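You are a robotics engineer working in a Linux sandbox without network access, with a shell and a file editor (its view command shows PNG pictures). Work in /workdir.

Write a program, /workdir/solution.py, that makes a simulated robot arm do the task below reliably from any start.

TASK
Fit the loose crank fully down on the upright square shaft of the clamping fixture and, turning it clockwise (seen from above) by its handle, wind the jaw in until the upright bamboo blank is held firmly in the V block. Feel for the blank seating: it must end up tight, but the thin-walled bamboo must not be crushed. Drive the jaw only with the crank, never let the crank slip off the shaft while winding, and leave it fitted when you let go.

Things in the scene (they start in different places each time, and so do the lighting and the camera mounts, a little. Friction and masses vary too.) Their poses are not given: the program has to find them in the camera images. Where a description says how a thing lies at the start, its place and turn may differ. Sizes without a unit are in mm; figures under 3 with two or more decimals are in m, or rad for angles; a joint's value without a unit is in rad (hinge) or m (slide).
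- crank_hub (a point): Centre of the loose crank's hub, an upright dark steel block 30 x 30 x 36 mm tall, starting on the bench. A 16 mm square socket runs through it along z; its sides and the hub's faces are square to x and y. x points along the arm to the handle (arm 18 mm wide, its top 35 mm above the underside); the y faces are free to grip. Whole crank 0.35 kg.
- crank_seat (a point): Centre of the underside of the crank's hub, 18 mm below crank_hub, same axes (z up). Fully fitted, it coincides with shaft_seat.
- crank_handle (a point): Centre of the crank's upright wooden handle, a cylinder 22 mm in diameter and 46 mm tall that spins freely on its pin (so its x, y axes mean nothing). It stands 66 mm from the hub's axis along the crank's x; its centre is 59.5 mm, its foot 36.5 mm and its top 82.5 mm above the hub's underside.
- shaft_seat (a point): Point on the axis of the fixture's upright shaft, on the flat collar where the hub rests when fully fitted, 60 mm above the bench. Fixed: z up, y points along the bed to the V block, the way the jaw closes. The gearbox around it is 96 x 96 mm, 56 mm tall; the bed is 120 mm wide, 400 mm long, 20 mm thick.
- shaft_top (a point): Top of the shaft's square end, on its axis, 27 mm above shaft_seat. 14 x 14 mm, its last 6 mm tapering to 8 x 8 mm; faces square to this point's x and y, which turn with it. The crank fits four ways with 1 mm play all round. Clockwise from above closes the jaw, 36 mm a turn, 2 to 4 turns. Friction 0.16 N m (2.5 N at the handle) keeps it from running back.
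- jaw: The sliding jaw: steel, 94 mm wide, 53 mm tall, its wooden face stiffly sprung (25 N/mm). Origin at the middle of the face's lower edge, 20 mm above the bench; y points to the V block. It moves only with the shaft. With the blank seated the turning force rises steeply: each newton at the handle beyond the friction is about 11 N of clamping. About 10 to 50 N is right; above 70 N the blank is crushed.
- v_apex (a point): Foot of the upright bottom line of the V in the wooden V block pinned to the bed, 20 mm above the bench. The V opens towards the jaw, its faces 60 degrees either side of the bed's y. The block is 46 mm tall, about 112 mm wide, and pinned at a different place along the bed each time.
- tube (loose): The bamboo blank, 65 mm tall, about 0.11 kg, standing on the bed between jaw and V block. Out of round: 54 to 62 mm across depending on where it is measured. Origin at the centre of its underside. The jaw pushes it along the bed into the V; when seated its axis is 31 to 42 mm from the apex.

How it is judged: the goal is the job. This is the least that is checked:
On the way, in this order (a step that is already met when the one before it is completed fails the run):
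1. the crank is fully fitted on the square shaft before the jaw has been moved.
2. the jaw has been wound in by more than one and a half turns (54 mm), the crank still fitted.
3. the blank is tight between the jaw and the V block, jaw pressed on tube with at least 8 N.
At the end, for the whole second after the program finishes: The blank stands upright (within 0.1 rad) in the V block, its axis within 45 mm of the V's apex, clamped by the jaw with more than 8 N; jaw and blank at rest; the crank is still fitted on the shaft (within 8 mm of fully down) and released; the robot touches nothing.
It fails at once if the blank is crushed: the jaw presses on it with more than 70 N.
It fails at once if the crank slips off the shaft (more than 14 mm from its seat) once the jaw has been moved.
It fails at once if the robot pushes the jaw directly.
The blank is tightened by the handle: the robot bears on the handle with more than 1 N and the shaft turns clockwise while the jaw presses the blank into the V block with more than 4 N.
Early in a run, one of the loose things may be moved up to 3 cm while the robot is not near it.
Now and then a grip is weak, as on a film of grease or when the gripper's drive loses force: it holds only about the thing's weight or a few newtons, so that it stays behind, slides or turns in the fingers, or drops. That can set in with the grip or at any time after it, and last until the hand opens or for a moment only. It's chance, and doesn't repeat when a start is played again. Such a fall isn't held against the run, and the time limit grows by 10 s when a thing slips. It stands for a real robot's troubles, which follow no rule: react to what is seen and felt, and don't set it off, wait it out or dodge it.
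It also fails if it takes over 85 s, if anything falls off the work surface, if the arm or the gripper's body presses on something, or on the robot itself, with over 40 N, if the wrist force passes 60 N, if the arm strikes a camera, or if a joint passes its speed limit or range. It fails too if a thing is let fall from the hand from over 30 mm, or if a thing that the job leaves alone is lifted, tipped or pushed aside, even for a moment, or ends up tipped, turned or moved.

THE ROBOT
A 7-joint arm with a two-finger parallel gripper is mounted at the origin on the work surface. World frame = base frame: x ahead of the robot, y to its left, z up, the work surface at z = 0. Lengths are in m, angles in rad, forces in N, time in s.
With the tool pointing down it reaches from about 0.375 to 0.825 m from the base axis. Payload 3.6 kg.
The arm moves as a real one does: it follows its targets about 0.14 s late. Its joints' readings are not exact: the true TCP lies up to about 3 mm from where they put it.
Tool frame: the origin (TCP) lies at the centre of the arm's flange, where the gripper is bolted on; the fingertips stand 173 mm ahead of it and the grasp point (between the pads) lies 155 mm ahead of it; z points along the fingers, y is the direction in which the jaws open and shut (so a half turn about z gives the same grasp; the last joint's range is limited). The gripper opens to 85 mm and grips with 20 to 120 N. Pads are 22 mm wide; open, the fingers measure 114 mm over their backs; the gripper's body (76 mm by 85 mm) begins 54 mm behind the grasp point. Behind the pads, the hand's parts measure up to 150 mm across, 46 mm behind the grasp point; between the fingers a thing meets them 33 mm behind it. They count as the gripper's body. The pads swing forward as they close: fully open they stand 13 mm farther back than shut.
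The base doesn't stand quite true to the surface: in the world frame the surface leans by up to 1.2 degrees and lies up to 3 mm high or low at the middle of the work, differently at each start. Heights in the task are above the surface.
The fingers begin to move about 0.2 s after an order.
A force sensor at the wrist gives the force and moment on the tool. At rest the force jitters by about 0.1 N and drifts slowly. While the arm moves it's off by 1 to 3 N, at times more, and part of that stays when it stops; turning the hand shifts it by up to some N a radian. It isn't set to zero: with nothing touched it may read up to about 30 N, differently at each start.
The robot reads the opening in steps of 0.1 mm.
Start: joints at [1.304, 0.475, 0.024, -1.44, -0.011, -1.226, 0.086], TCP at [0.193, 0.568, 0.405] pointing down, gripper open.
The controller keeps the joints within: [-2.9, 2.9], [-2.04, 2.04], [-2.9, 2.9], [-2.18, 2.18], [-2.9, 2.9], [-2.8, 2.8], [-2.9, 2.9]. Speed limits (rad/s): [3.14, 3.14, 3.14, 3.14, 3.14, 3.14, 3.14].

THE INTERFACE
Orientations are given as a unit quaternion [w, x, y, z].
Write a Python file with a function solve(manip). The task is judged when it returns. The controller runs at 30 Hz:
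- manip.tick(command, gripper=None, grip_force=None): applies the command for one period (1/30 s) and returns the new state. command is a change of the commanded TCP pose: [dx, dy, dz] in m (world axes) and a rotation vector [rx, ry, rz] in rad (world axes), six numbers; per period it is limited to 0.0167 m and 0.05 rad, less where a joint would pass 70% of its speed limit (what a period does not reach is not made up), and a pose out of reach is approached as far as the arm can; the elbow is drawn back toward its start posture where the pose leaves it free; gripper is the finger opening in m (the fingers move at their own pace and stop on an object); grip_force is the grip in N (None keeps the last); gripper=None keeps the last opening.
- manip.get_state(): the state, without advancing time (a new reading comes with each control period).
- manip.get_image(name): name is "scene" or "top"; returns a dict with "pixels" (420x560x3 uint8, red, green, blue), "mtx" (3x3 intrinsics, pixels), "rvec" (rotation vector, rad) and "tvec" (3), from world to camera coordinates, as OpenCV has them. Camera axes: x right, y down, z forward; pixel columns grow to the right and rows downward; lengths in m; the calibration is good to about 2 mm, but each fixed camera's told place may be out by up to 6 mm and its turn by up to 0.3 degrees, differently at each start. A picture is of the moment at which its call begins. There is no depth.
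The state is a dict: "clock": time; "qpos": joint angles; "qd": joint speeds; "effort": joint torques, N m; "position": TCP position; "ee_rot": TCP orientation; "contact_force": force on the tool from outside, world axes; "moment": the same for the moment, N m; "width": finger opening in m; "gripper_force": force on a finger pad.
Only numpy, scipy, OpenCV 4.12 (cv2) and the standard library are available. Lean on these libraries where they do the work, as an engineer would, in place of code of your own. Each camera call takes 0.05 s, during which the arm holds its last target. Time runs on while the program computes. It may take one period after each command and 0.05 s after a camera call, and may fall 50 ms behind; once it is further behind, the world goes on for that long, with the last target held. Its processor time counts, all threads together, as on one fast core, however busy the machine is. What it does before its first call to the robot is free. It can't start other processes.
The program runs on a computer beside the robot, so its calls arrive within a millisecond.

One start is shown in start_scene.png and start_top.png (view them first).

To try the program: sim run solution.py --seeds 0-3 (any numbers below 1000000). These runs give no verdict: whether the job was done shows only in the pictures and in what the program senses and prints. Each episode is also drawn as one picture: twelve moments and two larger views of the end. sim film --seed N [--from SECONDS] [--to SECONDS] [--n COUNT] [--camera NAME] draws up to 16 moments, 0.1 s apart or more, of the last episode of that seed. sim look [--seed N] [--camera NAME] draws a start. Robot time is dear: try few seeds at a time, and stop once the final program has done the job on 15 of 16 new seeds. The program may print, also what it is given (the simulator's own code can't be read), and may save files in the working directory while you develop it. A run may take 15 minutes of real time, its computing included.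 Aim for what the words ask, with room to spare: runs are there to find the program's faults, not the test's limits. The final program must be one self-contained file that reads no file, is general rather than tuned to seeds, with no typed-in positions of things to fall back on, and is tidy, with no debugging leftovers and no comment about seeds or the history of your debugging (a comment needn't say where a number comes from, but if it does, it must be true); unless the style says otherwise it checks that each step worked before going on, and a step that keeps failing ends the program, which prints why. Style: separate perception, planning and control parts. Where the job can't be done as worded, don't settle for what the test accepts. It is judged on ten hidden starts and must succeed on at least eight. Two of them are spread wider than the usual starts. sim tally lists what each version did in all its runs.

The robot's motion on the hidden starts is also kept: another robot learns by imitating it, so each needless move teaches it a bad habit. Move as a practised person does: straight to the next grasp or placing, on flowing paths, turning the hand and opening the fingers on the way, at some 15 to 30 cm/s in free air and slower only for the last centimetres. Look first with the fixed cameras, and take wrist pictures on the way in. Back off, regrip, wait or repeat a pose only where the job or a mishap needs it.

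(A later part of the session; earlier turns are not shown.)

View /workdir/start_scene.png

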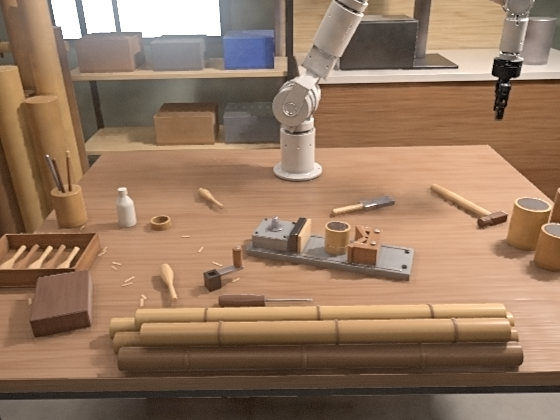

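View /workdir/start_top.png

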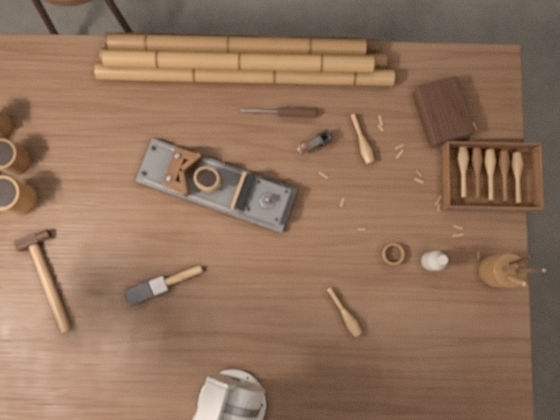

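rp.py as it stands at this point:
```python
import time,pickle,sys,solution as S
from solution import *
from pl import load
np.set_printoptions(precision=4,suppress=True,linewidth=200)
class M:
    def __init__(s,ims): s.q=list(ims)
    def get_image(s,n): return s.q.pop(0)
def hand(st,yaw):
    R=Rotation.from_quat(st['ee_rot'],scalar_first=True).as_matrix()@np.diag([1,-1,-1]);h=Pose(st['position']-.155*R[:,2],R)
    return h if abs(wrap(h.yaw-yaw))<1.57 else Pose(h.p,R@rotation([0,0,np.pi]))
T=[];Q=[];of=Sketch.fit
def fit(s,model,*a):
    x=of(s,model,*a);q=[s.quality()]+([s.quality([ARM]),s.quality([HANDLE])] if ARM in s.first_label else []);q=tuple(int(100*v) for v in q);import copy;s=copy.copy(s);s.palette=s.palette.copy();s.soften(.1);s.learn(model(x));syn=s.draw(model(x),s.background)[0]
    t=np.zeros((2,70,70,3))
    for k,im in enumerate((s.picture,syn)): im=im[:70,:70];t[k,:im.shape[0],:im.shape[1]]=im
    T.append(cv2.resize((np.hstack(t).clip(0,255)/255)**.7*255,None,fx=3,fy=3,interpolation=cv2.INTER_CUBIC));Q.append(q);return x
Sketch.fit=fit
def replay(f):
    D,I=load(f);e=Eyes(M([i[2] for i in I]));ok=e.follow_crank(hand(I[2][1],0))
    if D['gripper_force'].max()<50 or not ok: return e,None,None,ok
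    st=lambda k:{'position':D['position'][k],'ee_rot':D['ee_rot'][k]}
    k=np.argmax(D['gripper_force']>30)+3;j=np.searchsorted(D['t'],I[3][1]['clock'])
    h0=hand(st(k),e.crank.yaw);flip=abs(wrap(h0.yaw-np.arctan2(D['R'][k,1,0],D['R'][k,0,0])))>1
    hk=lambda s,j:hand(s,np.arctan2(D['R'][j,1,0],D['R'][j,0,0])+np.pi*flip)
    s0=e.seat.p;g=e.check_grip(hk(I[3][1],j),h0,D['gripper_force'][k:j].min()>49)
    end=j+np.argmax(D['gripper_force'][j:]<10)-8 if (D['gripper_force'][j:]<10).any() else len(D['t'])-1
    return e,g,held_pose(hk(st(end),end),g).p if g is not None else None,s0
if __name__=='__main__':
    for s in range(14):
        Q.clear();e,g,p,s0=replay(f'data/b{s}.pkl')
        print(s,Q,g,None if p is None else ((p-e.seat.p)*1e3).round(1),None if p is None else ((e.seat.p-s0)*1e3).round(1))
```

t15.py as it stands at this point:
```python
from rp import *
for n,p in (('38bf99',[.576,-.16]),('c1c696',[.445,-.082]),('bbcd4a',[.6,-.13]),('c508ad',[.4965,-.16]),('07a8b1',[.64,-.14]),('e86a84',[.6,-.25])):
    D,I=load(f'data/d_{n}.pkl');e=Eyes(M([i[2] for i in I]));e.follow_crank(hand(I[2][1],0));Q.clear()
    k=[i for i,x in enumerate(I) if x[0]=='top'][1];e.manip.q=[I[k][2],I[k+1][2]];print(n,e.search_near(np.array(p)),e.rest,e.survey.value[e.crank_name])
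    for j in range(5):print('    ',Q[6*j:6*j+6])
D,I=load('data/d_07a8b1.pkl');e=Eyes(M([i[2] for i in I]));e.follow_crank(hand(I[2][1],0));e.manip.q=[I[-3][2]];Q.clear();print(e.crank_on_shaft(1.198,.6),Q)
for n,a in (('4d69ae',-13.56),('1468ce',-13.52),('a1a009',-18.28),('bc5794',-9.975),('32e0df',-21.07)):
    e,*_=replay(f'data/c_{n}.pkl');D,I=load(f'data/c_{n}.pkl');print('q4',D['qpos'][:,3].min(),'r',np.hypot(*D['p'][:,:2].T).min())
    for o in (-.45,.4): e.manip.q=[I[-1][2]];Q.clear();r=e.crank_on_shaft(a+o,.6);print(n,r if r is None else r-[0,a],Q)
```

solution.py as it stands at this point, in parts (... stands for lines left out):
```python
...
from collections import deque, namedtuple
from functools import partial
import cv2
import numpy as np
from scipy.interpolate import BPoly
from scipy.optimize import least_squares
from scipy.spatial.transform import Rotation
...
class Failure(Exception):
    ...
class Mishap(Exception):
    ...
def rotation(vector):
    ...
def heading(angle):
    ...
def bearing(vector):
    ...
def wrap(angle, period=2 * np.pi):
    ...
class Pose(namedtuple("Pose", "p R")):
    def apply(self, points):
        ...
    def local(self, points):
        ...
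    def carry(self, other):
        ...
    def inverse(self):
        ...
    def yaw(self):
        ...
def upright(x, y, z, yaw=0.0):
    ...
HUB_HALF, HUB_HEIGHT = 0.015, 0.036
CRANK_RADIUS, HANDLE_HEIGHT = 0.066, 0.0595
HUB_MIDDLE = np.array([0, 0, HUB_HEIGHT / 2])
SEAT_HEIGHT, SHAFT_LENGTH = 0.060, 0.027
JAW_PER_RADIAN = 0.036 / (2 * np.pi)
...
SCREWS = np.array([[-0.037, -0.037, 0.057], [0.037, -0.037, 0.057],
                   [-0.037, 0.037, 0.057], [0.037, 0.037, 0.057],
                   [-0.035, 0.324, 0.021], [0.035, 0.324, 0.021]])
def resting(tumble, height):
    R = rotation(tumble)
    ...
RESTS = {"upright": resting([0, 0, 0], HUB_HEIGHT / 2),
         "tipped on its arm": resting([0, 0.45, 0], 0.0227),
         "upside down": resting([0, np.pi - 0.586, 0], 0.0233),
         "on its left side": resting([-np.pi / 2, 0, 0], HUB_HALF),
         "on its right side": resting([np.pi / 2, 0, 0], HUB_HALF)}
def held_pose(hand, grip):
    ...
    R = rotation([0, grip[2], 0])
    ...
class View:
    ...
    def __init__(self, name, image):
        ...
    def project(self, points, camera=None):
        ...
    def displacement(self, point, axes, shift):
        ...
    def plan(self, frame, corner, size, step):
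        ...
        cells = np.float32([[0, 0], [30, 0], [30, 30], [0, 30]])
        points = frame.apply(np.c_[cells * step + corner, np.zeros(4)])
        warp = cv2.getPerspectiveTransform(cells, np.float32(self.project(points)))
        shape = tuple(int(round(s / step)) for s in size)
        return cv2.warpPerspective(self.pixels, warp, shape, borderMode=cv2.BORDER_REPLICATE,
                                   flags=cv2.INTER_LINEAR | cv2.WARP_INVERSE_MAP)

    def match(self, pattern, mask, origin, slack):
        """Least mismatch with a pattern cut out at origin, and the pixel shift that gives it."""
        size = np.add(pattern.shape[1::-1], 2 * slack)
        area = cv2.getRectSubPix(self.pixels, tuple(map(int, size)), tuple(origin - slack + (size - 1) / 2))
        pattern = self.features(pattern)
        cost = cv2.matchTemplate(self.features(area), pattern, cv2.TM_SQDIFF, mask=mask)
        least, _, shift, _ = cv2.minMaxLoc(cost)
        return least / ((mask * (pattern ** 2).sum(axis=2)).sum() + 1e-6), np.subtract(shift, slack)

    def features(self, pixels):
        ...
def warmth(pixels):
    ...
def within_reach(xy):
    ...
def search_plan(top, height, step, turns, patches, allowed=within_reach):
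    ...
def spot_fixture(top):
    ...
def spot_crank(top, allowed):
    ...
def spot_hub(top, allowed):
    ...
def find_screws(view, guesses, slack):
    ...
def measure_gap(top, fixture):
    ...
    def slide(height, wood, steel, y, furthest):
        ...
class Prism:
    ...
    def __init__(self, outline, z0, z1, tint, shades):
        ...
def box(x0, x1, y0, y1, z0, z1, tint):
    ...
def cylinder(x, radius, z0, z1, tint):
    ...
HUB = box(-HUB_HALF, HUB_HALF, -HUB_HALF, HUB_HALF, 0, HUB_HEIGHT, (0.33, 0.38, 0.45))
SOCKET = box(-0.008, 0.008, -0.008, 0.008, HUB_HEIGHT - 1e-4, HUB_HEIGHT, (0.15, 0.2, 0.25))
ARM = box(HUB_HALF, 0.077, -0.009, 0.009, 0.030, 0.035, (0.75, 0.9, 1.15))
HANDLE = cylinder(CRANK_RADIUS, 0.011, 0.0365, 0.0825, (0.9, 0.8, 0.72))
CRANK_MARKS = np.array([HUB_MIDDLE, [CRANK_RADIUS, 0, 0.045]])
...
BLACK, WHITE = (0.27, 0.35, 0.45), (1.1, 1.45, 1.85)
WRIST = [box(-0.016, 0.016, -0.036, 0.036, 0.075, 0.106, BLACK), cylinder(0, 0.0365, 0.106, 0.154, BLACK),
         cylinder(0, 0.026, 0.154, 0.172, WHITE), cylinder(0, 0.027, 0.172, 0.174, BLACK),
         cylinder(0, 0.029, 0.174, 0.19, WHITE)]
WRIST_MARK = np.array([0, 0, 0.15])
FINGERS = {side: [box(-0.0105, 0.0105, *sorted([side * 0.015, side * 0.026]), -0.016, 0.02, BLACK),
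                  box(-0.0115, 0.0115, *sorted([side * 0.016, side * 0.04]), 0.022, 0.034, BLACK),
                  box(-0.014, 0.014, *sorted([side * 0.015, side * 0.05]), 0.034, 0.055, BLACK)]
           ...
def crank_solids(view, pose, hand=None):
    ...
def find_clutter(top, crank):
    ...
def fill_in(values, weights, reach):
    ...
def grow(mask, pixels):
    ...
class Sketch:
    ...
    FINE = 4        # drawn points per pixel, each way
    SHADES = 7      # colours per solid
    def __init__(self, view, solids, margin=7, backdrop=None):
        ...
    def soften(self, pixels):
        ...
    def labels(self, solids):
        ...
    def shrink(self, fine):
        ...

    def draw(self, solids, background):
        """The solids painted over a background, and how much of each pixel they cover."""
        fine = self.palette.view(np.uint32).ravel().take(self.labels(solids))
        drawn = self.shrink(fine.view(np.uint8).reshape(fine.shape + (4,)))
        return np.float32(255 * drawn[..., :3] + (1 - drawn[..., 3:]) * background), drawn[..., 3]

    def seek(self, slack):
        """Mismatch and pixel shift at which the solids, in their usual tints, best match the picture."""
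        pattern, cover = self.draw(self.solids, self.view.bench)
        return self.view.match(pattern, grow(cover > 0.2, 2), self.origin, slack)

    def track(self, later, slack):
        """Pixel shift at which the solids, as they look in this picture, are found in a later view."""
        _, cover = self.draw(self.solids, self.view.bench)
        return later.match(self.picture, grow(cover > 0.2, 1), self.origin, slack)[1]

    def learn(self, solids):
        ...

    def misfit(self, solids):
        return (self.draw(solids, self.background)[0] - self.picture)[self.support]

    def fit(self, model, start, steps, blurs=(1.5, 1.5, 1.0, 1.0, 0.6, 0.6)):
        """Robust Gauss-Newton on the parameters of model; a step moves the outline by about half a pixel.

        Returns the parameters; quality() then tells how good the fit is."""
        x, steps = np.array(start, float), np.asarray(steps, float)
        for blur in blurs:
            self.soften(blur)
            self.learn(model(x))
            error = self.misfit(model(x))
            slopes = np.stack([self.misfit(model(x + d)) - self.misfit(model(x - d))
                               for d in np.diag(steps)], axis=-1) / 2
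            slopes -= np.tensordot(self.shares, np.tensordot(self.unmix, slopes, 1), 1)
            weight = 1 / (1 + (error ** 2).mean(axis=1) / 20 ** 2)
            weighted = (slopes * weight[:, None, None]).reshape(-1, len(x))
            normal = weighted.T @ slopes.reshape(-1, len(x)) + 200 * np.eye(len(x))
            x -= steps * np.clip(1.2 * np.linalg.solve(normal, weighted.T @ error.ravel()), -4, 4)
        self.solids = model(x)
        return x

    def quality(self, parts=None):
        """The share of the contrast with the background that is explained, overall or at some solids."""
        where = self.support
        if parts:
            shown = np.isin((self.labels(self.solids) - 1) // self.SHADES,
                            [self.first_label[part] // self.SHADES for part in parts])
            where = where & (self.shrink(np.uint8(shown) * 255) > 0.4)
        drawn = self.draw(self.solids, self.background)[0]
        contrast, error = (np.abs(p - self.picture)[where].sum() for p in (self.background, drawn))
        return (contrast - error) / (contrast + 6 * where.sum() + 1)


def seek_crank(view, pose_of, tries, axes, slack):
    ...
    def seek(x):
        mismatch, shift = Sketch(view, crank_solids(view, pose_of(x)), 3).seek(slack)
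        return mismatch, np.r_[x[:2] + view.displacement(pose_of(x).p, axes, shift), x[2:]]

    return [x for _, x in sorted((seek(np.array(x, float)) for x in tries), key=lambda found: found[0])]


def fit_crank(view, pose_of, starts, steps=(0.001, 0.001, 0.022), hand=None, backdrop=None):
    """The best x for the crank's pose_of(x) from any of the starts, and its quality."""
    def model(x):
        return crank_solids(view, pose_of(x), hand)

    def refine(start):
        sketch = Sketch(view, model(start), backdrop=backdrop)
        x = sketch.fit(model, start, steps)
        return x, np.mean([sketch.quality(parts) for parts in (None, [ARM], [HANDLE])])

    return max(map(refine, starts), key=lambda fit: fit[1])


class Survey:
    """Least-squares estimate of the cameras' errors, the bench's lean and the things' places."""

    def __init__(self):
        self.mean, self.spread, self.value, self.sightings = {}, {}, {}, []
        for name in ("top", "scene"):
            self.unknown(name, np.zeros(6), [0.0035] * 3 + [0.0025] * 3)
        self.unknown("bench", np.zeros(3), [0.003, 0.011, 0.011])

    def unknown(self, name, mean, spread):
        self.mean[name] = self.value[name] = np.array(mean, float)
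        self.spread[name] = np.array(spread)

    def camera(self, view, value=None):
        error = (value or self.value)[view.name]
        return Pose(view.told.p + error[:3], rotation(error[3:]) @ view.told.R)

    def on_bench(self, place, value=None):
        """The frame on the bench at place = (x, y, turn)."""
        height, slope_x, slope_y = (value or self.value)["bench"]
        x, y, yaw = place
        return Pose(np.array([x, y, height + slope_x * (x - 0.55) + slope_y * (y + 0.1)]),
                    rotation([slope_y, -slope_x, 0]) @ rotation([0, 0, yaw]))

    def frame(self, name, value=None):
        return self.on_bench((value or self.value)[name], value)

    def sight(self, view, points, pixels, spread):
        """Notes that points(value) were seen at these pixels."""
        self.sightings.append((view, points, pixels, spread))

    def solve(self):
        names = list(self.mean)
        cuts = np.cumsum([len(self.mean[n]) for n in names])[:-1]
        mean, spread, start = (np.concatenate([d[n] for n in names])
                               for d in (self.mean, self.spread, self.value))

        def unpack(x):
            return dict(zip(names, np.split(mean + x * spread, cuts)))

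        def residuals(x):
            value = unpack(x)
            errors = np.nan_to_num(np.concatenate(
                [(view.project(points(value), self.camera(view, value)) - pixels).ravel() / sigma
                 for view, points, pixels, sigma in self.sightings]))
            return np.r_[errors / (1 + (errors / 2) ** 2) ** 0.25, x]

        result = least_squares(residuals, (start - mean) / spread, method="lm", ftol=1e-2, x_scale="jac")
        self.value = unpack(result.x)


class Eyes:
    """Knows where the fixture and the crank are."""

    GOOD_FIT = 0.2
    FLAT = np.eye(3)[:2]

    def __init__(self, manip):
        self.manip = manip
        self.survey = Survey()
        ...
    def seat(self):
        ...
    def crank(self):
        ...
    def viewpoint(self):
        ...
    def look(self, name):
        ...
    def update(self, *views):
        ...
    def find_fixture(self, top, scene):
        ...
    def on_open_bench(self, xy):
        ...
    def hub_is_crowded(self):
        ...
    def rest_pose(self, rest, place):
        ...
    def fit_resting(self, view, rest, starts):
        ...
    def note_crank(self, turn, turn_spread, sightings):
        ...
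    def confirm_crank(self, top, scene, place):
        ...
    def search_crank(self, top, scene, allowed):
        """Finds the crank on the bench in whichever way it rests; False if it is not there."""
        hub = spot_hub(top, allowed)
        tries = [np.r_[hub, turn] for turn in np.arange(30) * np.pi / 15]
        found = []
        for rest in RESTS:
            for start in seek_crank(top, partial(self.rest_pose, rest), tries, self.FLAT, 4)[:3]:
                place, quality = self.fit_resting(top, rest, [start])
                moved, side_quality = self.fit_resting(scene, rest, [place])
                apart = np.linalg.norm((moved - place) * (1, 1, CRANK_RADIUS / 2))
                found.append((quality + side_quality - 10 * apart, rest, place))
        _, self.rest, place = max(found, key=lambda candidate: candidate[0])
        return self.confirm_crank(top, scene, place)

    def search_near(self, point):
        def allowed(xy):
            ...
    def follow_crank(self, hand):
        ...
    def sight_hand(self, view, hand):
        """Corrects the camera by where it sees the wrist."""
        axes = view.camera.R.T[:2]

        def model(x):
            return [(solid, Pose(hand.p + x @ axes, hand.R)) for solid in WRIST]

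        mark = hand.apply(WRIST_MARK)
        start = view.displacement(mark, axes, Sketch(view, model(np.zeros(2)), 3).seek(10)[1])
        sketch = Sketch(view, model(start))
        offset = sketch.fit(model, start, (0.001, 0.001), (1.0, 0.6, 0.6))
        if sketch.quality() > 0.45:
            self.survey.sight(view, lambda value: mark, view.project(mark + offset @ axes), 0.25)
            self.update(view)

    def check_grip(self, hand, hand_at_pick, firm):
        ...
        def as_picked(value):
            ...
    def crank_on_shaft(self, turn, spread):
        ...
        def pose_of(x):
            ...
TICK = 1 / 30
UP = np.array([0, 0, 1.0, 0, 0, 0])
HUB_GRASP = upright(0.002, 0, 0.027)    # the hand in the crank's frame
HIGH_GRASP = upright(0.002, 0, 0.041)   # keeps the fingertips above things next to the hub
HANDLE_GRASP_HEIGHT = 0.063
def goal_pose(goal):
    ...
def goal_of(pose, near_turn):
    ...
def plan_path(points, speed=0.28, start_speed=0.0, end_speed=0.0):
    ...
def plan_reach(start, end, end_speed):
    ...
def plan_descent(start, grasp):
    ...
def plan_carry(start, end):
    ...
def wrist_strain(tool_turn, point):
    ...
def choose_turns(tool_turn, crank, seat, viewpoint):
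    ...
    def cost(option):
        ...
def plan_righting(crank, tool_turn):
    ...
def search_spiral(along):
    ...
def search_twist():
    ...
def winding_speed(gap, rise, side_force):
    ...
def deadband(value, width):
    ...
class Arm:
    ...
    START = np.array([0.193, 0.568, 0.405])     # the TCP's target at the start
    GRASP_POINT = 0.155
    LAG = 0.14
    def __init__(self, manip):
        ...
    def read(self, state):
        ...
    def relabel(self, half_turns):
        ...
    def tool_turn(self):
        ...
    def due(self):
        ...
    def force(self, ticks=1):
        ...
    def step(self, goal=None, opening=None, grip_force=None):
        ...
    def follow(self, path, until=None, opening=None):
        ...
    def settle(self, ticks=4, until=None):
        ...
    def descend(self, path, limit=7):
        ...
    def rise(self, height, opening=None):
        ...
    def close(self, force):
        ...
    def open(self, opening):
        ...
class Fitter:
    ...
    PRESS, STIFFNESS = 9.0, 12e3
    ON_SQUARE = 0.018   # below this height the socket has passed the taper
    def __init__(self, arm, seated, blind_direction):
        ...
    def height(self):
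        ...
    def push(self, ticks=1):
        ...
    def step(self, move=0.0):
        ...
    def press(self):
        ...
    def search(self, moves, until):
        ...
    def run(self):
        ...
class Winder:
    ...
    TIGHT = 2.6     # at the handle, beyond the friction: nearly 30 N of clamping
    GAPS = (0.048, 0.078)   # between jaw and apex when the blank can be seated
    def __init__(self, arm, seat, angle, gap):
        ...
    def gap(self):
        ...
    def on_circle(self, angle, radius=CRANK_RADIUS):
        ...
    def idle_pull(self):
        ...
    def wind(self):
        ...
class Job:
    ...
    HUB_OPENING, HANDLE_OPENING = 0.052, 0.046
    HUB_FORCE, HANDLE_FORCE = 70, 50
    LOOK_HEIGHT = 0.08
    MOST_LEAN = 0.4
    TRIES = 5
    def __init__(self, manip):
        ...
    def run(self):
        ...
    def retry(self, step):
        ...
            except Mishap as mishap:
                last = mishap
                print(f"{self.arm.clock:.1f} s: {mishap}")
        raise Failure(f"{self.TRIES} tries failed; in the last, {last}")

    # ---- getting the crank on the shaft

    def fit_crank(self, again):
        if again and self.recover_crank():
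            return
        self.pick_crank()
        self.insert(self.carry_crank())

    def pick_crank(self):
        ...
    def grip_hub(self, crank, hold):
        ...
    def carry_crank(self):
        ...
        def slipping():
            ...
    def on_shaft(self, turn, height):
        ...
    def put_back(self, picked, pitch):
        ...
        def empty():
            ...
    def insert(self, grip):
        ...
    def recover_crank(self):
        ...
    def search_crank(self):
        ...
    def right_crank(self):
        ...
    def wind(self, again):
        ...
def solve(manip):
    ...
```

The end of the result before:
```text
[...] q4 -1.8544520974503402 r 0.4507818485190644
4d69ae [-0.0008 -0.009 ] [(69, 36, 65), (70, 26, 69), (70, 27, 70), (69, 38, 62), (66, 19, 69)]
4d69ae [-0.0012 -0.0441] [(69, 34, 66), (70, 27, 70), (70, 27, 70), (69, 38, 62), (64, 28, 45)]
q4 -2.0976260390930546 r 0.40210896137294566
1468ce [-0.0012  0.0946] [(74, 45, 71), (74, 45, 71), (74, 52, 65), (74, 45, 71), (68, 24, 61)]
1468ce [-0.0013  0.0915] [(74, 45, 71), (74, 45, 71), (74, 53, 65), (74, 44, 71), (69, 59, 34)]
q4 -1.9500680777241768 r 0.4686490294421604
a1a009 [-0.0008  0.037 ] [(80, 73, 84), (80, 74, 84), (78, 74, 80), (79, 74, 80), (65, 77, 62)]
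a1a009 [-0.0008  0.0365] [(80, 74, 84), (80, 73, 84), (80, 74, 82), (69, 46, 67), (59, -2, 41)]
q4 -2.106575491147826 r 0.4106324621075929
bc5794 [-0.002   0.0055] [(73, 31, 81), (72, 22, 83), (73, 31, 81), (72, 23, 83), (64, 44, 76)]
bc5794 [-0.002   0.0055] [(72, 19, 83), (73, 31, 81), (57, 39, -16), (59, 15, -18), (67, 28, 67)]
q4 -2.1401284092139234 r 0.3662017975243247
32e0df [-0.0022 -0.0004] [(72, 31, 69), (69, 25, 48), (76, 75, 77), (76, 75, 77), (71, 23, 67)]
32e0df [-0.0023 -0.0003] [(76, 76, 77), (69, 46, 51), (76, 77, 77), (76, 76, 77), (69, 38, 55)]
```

```bash
cd /workdir; python3 - <<'E'
s=open('solution.py').read()
def R(a,b):
    global s
    assert s.count(a)==1,(s.count(a),a)
    s=s.replace(a,b)
R('''    def match(self, pattern, mask, origin, slack):''','''    def match(self, pattern, mask, origin, slack, features=np.float32):''')
R('''        pattern = self.features(pattern)
        cost = cv2.matchTemplate(self.features(area), pattern, cv2.TM_SQDIFF, mask=mask)
        least, _, shift, _ = cv2.minMaxLoc(cost)
        return least / ((mask * (pattern ** 2).sum(axis=2)).sum() + 1e-6), np.subtract(shift, slack)
''','''        cost = cv2.matchTemplate(features(area), features(pattern), cv2.TM_SQDIFF, mask=mask)
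        return np.subtract(cv2.minMaxLoc(cost)[2], slack)
''')
R('"""Least mismatch with a pattern cut out at origin, and the pixel shift that gives it."""','"""The pixel shift at which a pattern, cut out at origin, best matches the picture."""')
R('''    def seek(self, slack):
        """Mismatch and pixel shift at which''','''    def seek(self, slack, features=np.float32):
        """Pixel shift at which''')
R("grow(cover > 0.2, 2), self.origin, slack)","grow(cover > 0.2, 2), self.origin, slack, features)")
R("self.origin, slack)[1]","self.origin, slack)")
R(".seek(10)[1])",".seek(10))")
a=s.index("    def quality(self");b=s.index("def fit_crank")
s=s[:a]+'''
def likeness(view, pose, parts=(HUB, SOCKET, ARM, HANDLE)):
    """How much of the picture some parts of the crank explain in their usual tints, and what share of
    what they should."""
    sketch = Sketch(view, crank_solids(view, pose), 3)
    for part, first in sketch.first_label.items():
        if part not in parts:
            sketch.palette[first:first + sketch.SHADES] = 0
    drawn = view.features(sketch.draw(sketch.solids, view.bench)[0])
    seen = view.features(sketch.picture)
    return (drawn * (2 * seen - drawn)).sum(), (drawn * seen).sum() / ((drawn ** 2).sum() + 1e-6)


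def seek_crank(view, pose_of, tries, axes, slack):
    """The tries for the crank's pose_of(x), each slid to its best place, best first.

    x[:2] move the crank along the two axes."""
    def seek(x):
        shift = Sketch(view, crank_solids(view, pose_of(x)), 3).seek(slack, view.features)
        return np.r_[x[:2] + view.displacement(pose_of(x).p, axes, shift), x[2:]]

    return sorted((seek(np.array(x, float)) for x in tries), key=lambda x: -likeness(view, pose_of(x))[0])


'''+s[b:]
R('''        self.solids = model(x)
        return x
''','''        contrast = np.abs(self.background - self.picture)[self.support].sum()
        return x, (contrast - np.abs(error).sum()) / (contrast + 1)
''')
R('''Returns the parameters; quality() then tells how good the fit is."""''','''Returns them and the quality: the share of the contrast with the background that is explained."""''')
R('''    def refine(start):
        sketch = Sketch(view, model(start), backdrop=backdrop)
        x = sketch.fit(model, start, steps)
        return x, np.mean([sketch.quality(parts) for parts in (None, [ARM], [HANDLE])])

    return max(map(refine, starts), key=lambda fit: fit[1])
''','''    fits = [Sketch(view, model(x), backdrop=backdrop).fit(model, x, steps) for x in starts]
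    return max(fits, key=lambda fit: fit[1])
''')
R('''        sketch = Sketch(view, model(start))
        offset = sketch.fit(model, start, (0.001, 0.001), (1.0, 0.6, 0.6))
        if sketch.quality() > 0.45:''','''        offset, quality = Sketch(view, model(start)).fit(model, start, (0.001, 0.001), (1.0, 0.6, 0.6))
        if quality > 0.45:''')
R('''                found.append((quality + side_quality - 10 * apart, rest, place))
''','''                found.append((sum(likeness(view, self.rest_pose(rest, (place + moved) / 2))[0] for view in (top, scene)), rest, place))
                DBG.append((rest, place, [likeness(view, self.rest_pose(rest, x))[0] for view, x in ((top,place), (scene,moved))], found[-1][0], quality, side_quality, apart,likeness(top, self.rest_pose(rest, place),[ARM])[1]))
''')
s=s.replace("GOOD_FIT = 0.2","GOOD_FIT = 0.5")+"DBG=[]\n"
open('solution.py','w').write(s)
s=open('rp.py').read()
a=s.index("    x=of(");b=s.index("s.soften(.1)")
s=s[:a]+"    x,q=of(s,model,*a);"+s[b:].replace("Q.append(q);return x","Q.append(int(100*q));return x,q")
open('rp.py','w').write(s)
E
cat > t15.py <<'E'
from rp import *
P=[]
for n,p in (('38bf99',[.576,-.16]),('c1c696',[.445,-.082]),('bbcd4a',[.6,-.13]),('c508ad',[.4965,-.16]),('07a8b1',[.64,-.14]),('e86a84',[.6,-.25])):
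    D,I=load(f'data/d_{n}.pkl');e=Eyes(M([i[2] for i in I]));e.follow_crank(hand(I[2][1],0));Q.clear();S.DBG.clear()
    k=[i for i,x in enumerate(I) if x[0]=='top'][1];e.manip.q=[I[k][2],I[k+1][2]];print(n,e.search_near(np.array(p)),e.rest,e.survey.value[e.crank_name])
    seen=set()
    for d in sorted(S.DBG,key=lambda d:-d[3]):
        if d[0] not in seen: seen.add(d[0]);print('    %-18s'%d[0],d[1],np.round(d[2]),np.round(d[3:],3))
    P.append(np.vstack([cv2.resize(cv2.getRectSubPix(v.pixels,(80,80),tuple(v.project(np.r_[e.crank.p[:2],.02]))),None,fx=3.5,fy=3.5,interpolation=cv2.INTER_CUBIC) for v in (View('top',I[k][2]),View('scene',I[k+1][2]))]))
cv2.imwrite('z.png',np.hstack(P)[...,::-1].clip(0,255).astype(np.uint8))
E
export OMP_NUM_THREADS=1 OPENBLAS_NUM_THREADS=1; python3 rp.py; python3 t15.py
```

View /workdir/z.png

```text
0 [64, 81, 81, 68, 81, 73, 65, 65] [-0.0042 -0.0124  0.0976] [-1.2  0.4 -0.1] [-1.7 -1.3 -1.2]
1 [68, 72, 72, 82, 72, 80, 63, 63] [-0.0072 -0.0087 -0.0354] [0.7 2.1 1.4] [-0.3 -1.  -2.3]
2 [66, 75, 75, 61, 75, 71, 74, 74] [-0.0068 -0.0103  0.0343] [-1.1  0.3 -0.8] [-1.8 -0.7 -2.3]
3 [73, 80, 79, 62, 78, 69, 72, 72] [ 0.0015 -0.0083 -0.0486] [-1.2  1.6 21.1] [-2.2 -0.7 -0.8]
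4 [71, 74, 74, 66, 76, 69, 69, 69] [-0.0034 -0.0087  0.0257] [ 0.2  0.2 -0.1] [ 0.2 -0.6 -0.6]
5 [74, 68, 60, 72, 67] None None None
6 [77, 80, 80, 77, 80, 79, 74, 73] [ 0.003  -0.0108  0.0265] [ 4.2  1.6 26.7] [-3.6 -0.9 -2.4]
7 [73, 78, 78, 72, 78, 69, 68, 68] [ 0.0005 -0.0095  0.0334] [ 0.7 -0.3  0.3] [-1.1 -0.6 -1.4]
8 [68, 80, 80, 65, 80, 66, 65, 59] [ 0.0009 -0.0081 -0.2722] [-1.2  2.5  8. ] [-2.2 -0.5  0.6]
9 [78, 82, 82, 68, 75, 65, 72, 72] [ 0.0023 -0.0097  0.0177] [ 3.1 -2.  25.2] [-1.6  0.  -1.6]
10 [70, 76, 76, 72, 70, 76, 78, 78] [-0.008  -0.0109  0.0219] [ 4.5  0.  25.1] [-2.5 -0.8 -2.3]
11 [70, 76, 76, 73, 73, 74, 71, 71] [-0.0036 -0.0048  0.0684] [-1.7 -1.   1.8] [ 4.5  0.1 -0.1]
12 [71, 79, 79, 71, 78, 76, 67, 67] [-0.0051 -0.0082  0.0243] [ 0.8  0.6 -0.2] [-1.7 -0.4 -0.3]
13 [74, 75, 75, 71, 78, 67, 72, 72] [-0.0016 -0.0116  0.0468] [-3.8  0.5 -2.2] [ 1.   0.3 -0.1]
38bf99 True tipped on its arm [ 0.578  -0.1732  4.7644]
    tipped on its arm  [ 0.5777 -0.1729  4.7804] [102.   8.] [107.684   0.651   0.737   0.007   0.762]
    on its right side  [ 0.5778 -0.1741  5.3916] [95. -5.] [86.994  0.539  0.624  0.007  0.919]
    on its left side   [ 0.5772 -0.1705  4.5143] [ 79. -10.] [68.016  0.447  0.603  0.011  0.856]
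    upright            [ 0.5778 -0.1733  5.0457] [ 97. -27.] [57.992  0.691  0.661  0.009  0.946]
    upside down        [ 0.5772 -0.1728  2.0662] [ 97. -49.] [44.209  0.694  0.682  0.012  1.064]
c1c696 True on its right side [ 0.4288 -0.0841  4.7868]
    on its right side  [ 0.4283 -0.0823  4.7747] [54. 36.] [91.282  0.708  0.674  0.006  0.937]
    on its left side   [ 0.431  -0.0828  3.265 ] [26. 44.] [66.357  0.492  0.732  0.005  0.237]
    upright            [ 0.4269 -0.0838  4.5454] [25. 37.] [46.78   0.559  0.656  0.007  0.515]
    upside down        [ 0.4265 -0.0865  1.0977] [27. 17.] [31.245  0.573  0.595  0.017  0.332]
    tipped on its arm  [ 0.4289 -0.0822  4.2869] [32. 25.] [22.519  0.499  0.538  0.013  0.542]
bbcd4a True tipped on its arm [ 0.5985 -0.1355  4.7801]
    tipped on its arm  [ 0.5981 -0.1344  4.7586] [103.  66.] [163.704   0.654   0.691   0.003   0.76 ]
    upside down        [ 0.5976 -0.1307  4.5415] [115.  47.] [150.623   0.68    0.48    0.015   0.902]
    on its right side  [ 0.5947 -0.1399  5.1173] [89. 40.] [126.383   0.434   0.672   0.006   0.559]
    on its left side   [ 0.598  -0.1341  3.9693] [88. 38.] [118.554   0.393   0.568   0.01    0.407]
    upright            [ 0.5969 -0.1378  4.7237] [91. 11.] [98.635  0.613  0.649  0.005  0.741]
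c508ad True on its right side [ 0.4796 -0.1621  5.3042]
    on its right side  [ 0.4795 -0.1633  5.306 ] [63. 86.] [150.046   0.655   0.755   0.005   0.967]
    on its left side   [ 0.4797 -0.1675  4.3549] [44. 87.] [133.993   0.47    0.621   0.006   0.339]
    tipped on its arm  [ 0.4808 -0.1616  4.7429] [39. 80.] [88.098  0.532  0.632  0.012  0.505]
    upright            [ 0.4822 -0.1694  4.8356] [44. 48.] [79.401  0.557  0.618  0.006  0.542]
    upside down        [ 0.4822 -0.1708  1.6735] [45. 63.] [67.254  0.638  0.688  0.021  0.378]
07a8b1 True upright [ 0.643 -0.14   5.557]
    upright            [ 0.6437 -0.1394  5.5352] [89. 10.] [96.493  0.679  0.578  0.003  0.916]
    tipped on its arm  [ 0.6424 -0.1395  5.2496] [87.  7.] [96.186  0.574  0.566  0.005  0.602]
    on its left side   [ 0.6392 -0.1432 -0.0253] [73. 21.] [95.634  0.644  0.656  0.006  0.171]
    on its right side  [ 0.6456 -0.1415  5.7655] [97. 14.] [90.122  0.571  0.581  0.012  1.195]
    upside down        [ 0.6432 -0.1401  2.1936] [ 85. -33.] [58.549  0.701  0.522  0.01   0.498]
Traceback (most recent call last):
  File "/workdir/t15.py", line 4, in <module>
    D,I=load(f'data/d_{n}.pkl');e=Eyes(M([i[2] for i in I]));e.follow_crank(hand(I[2][1],0));Q.clear();S.DBG.clear()
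                                  ~~~~^^^^^^^^^^^^^^^^^^^^^^
  File "/workdir/solution.py", line 533, in __init__
    raise Failure("the crank is not to be seen")
solution.Failure: the crank is not to be seen
```

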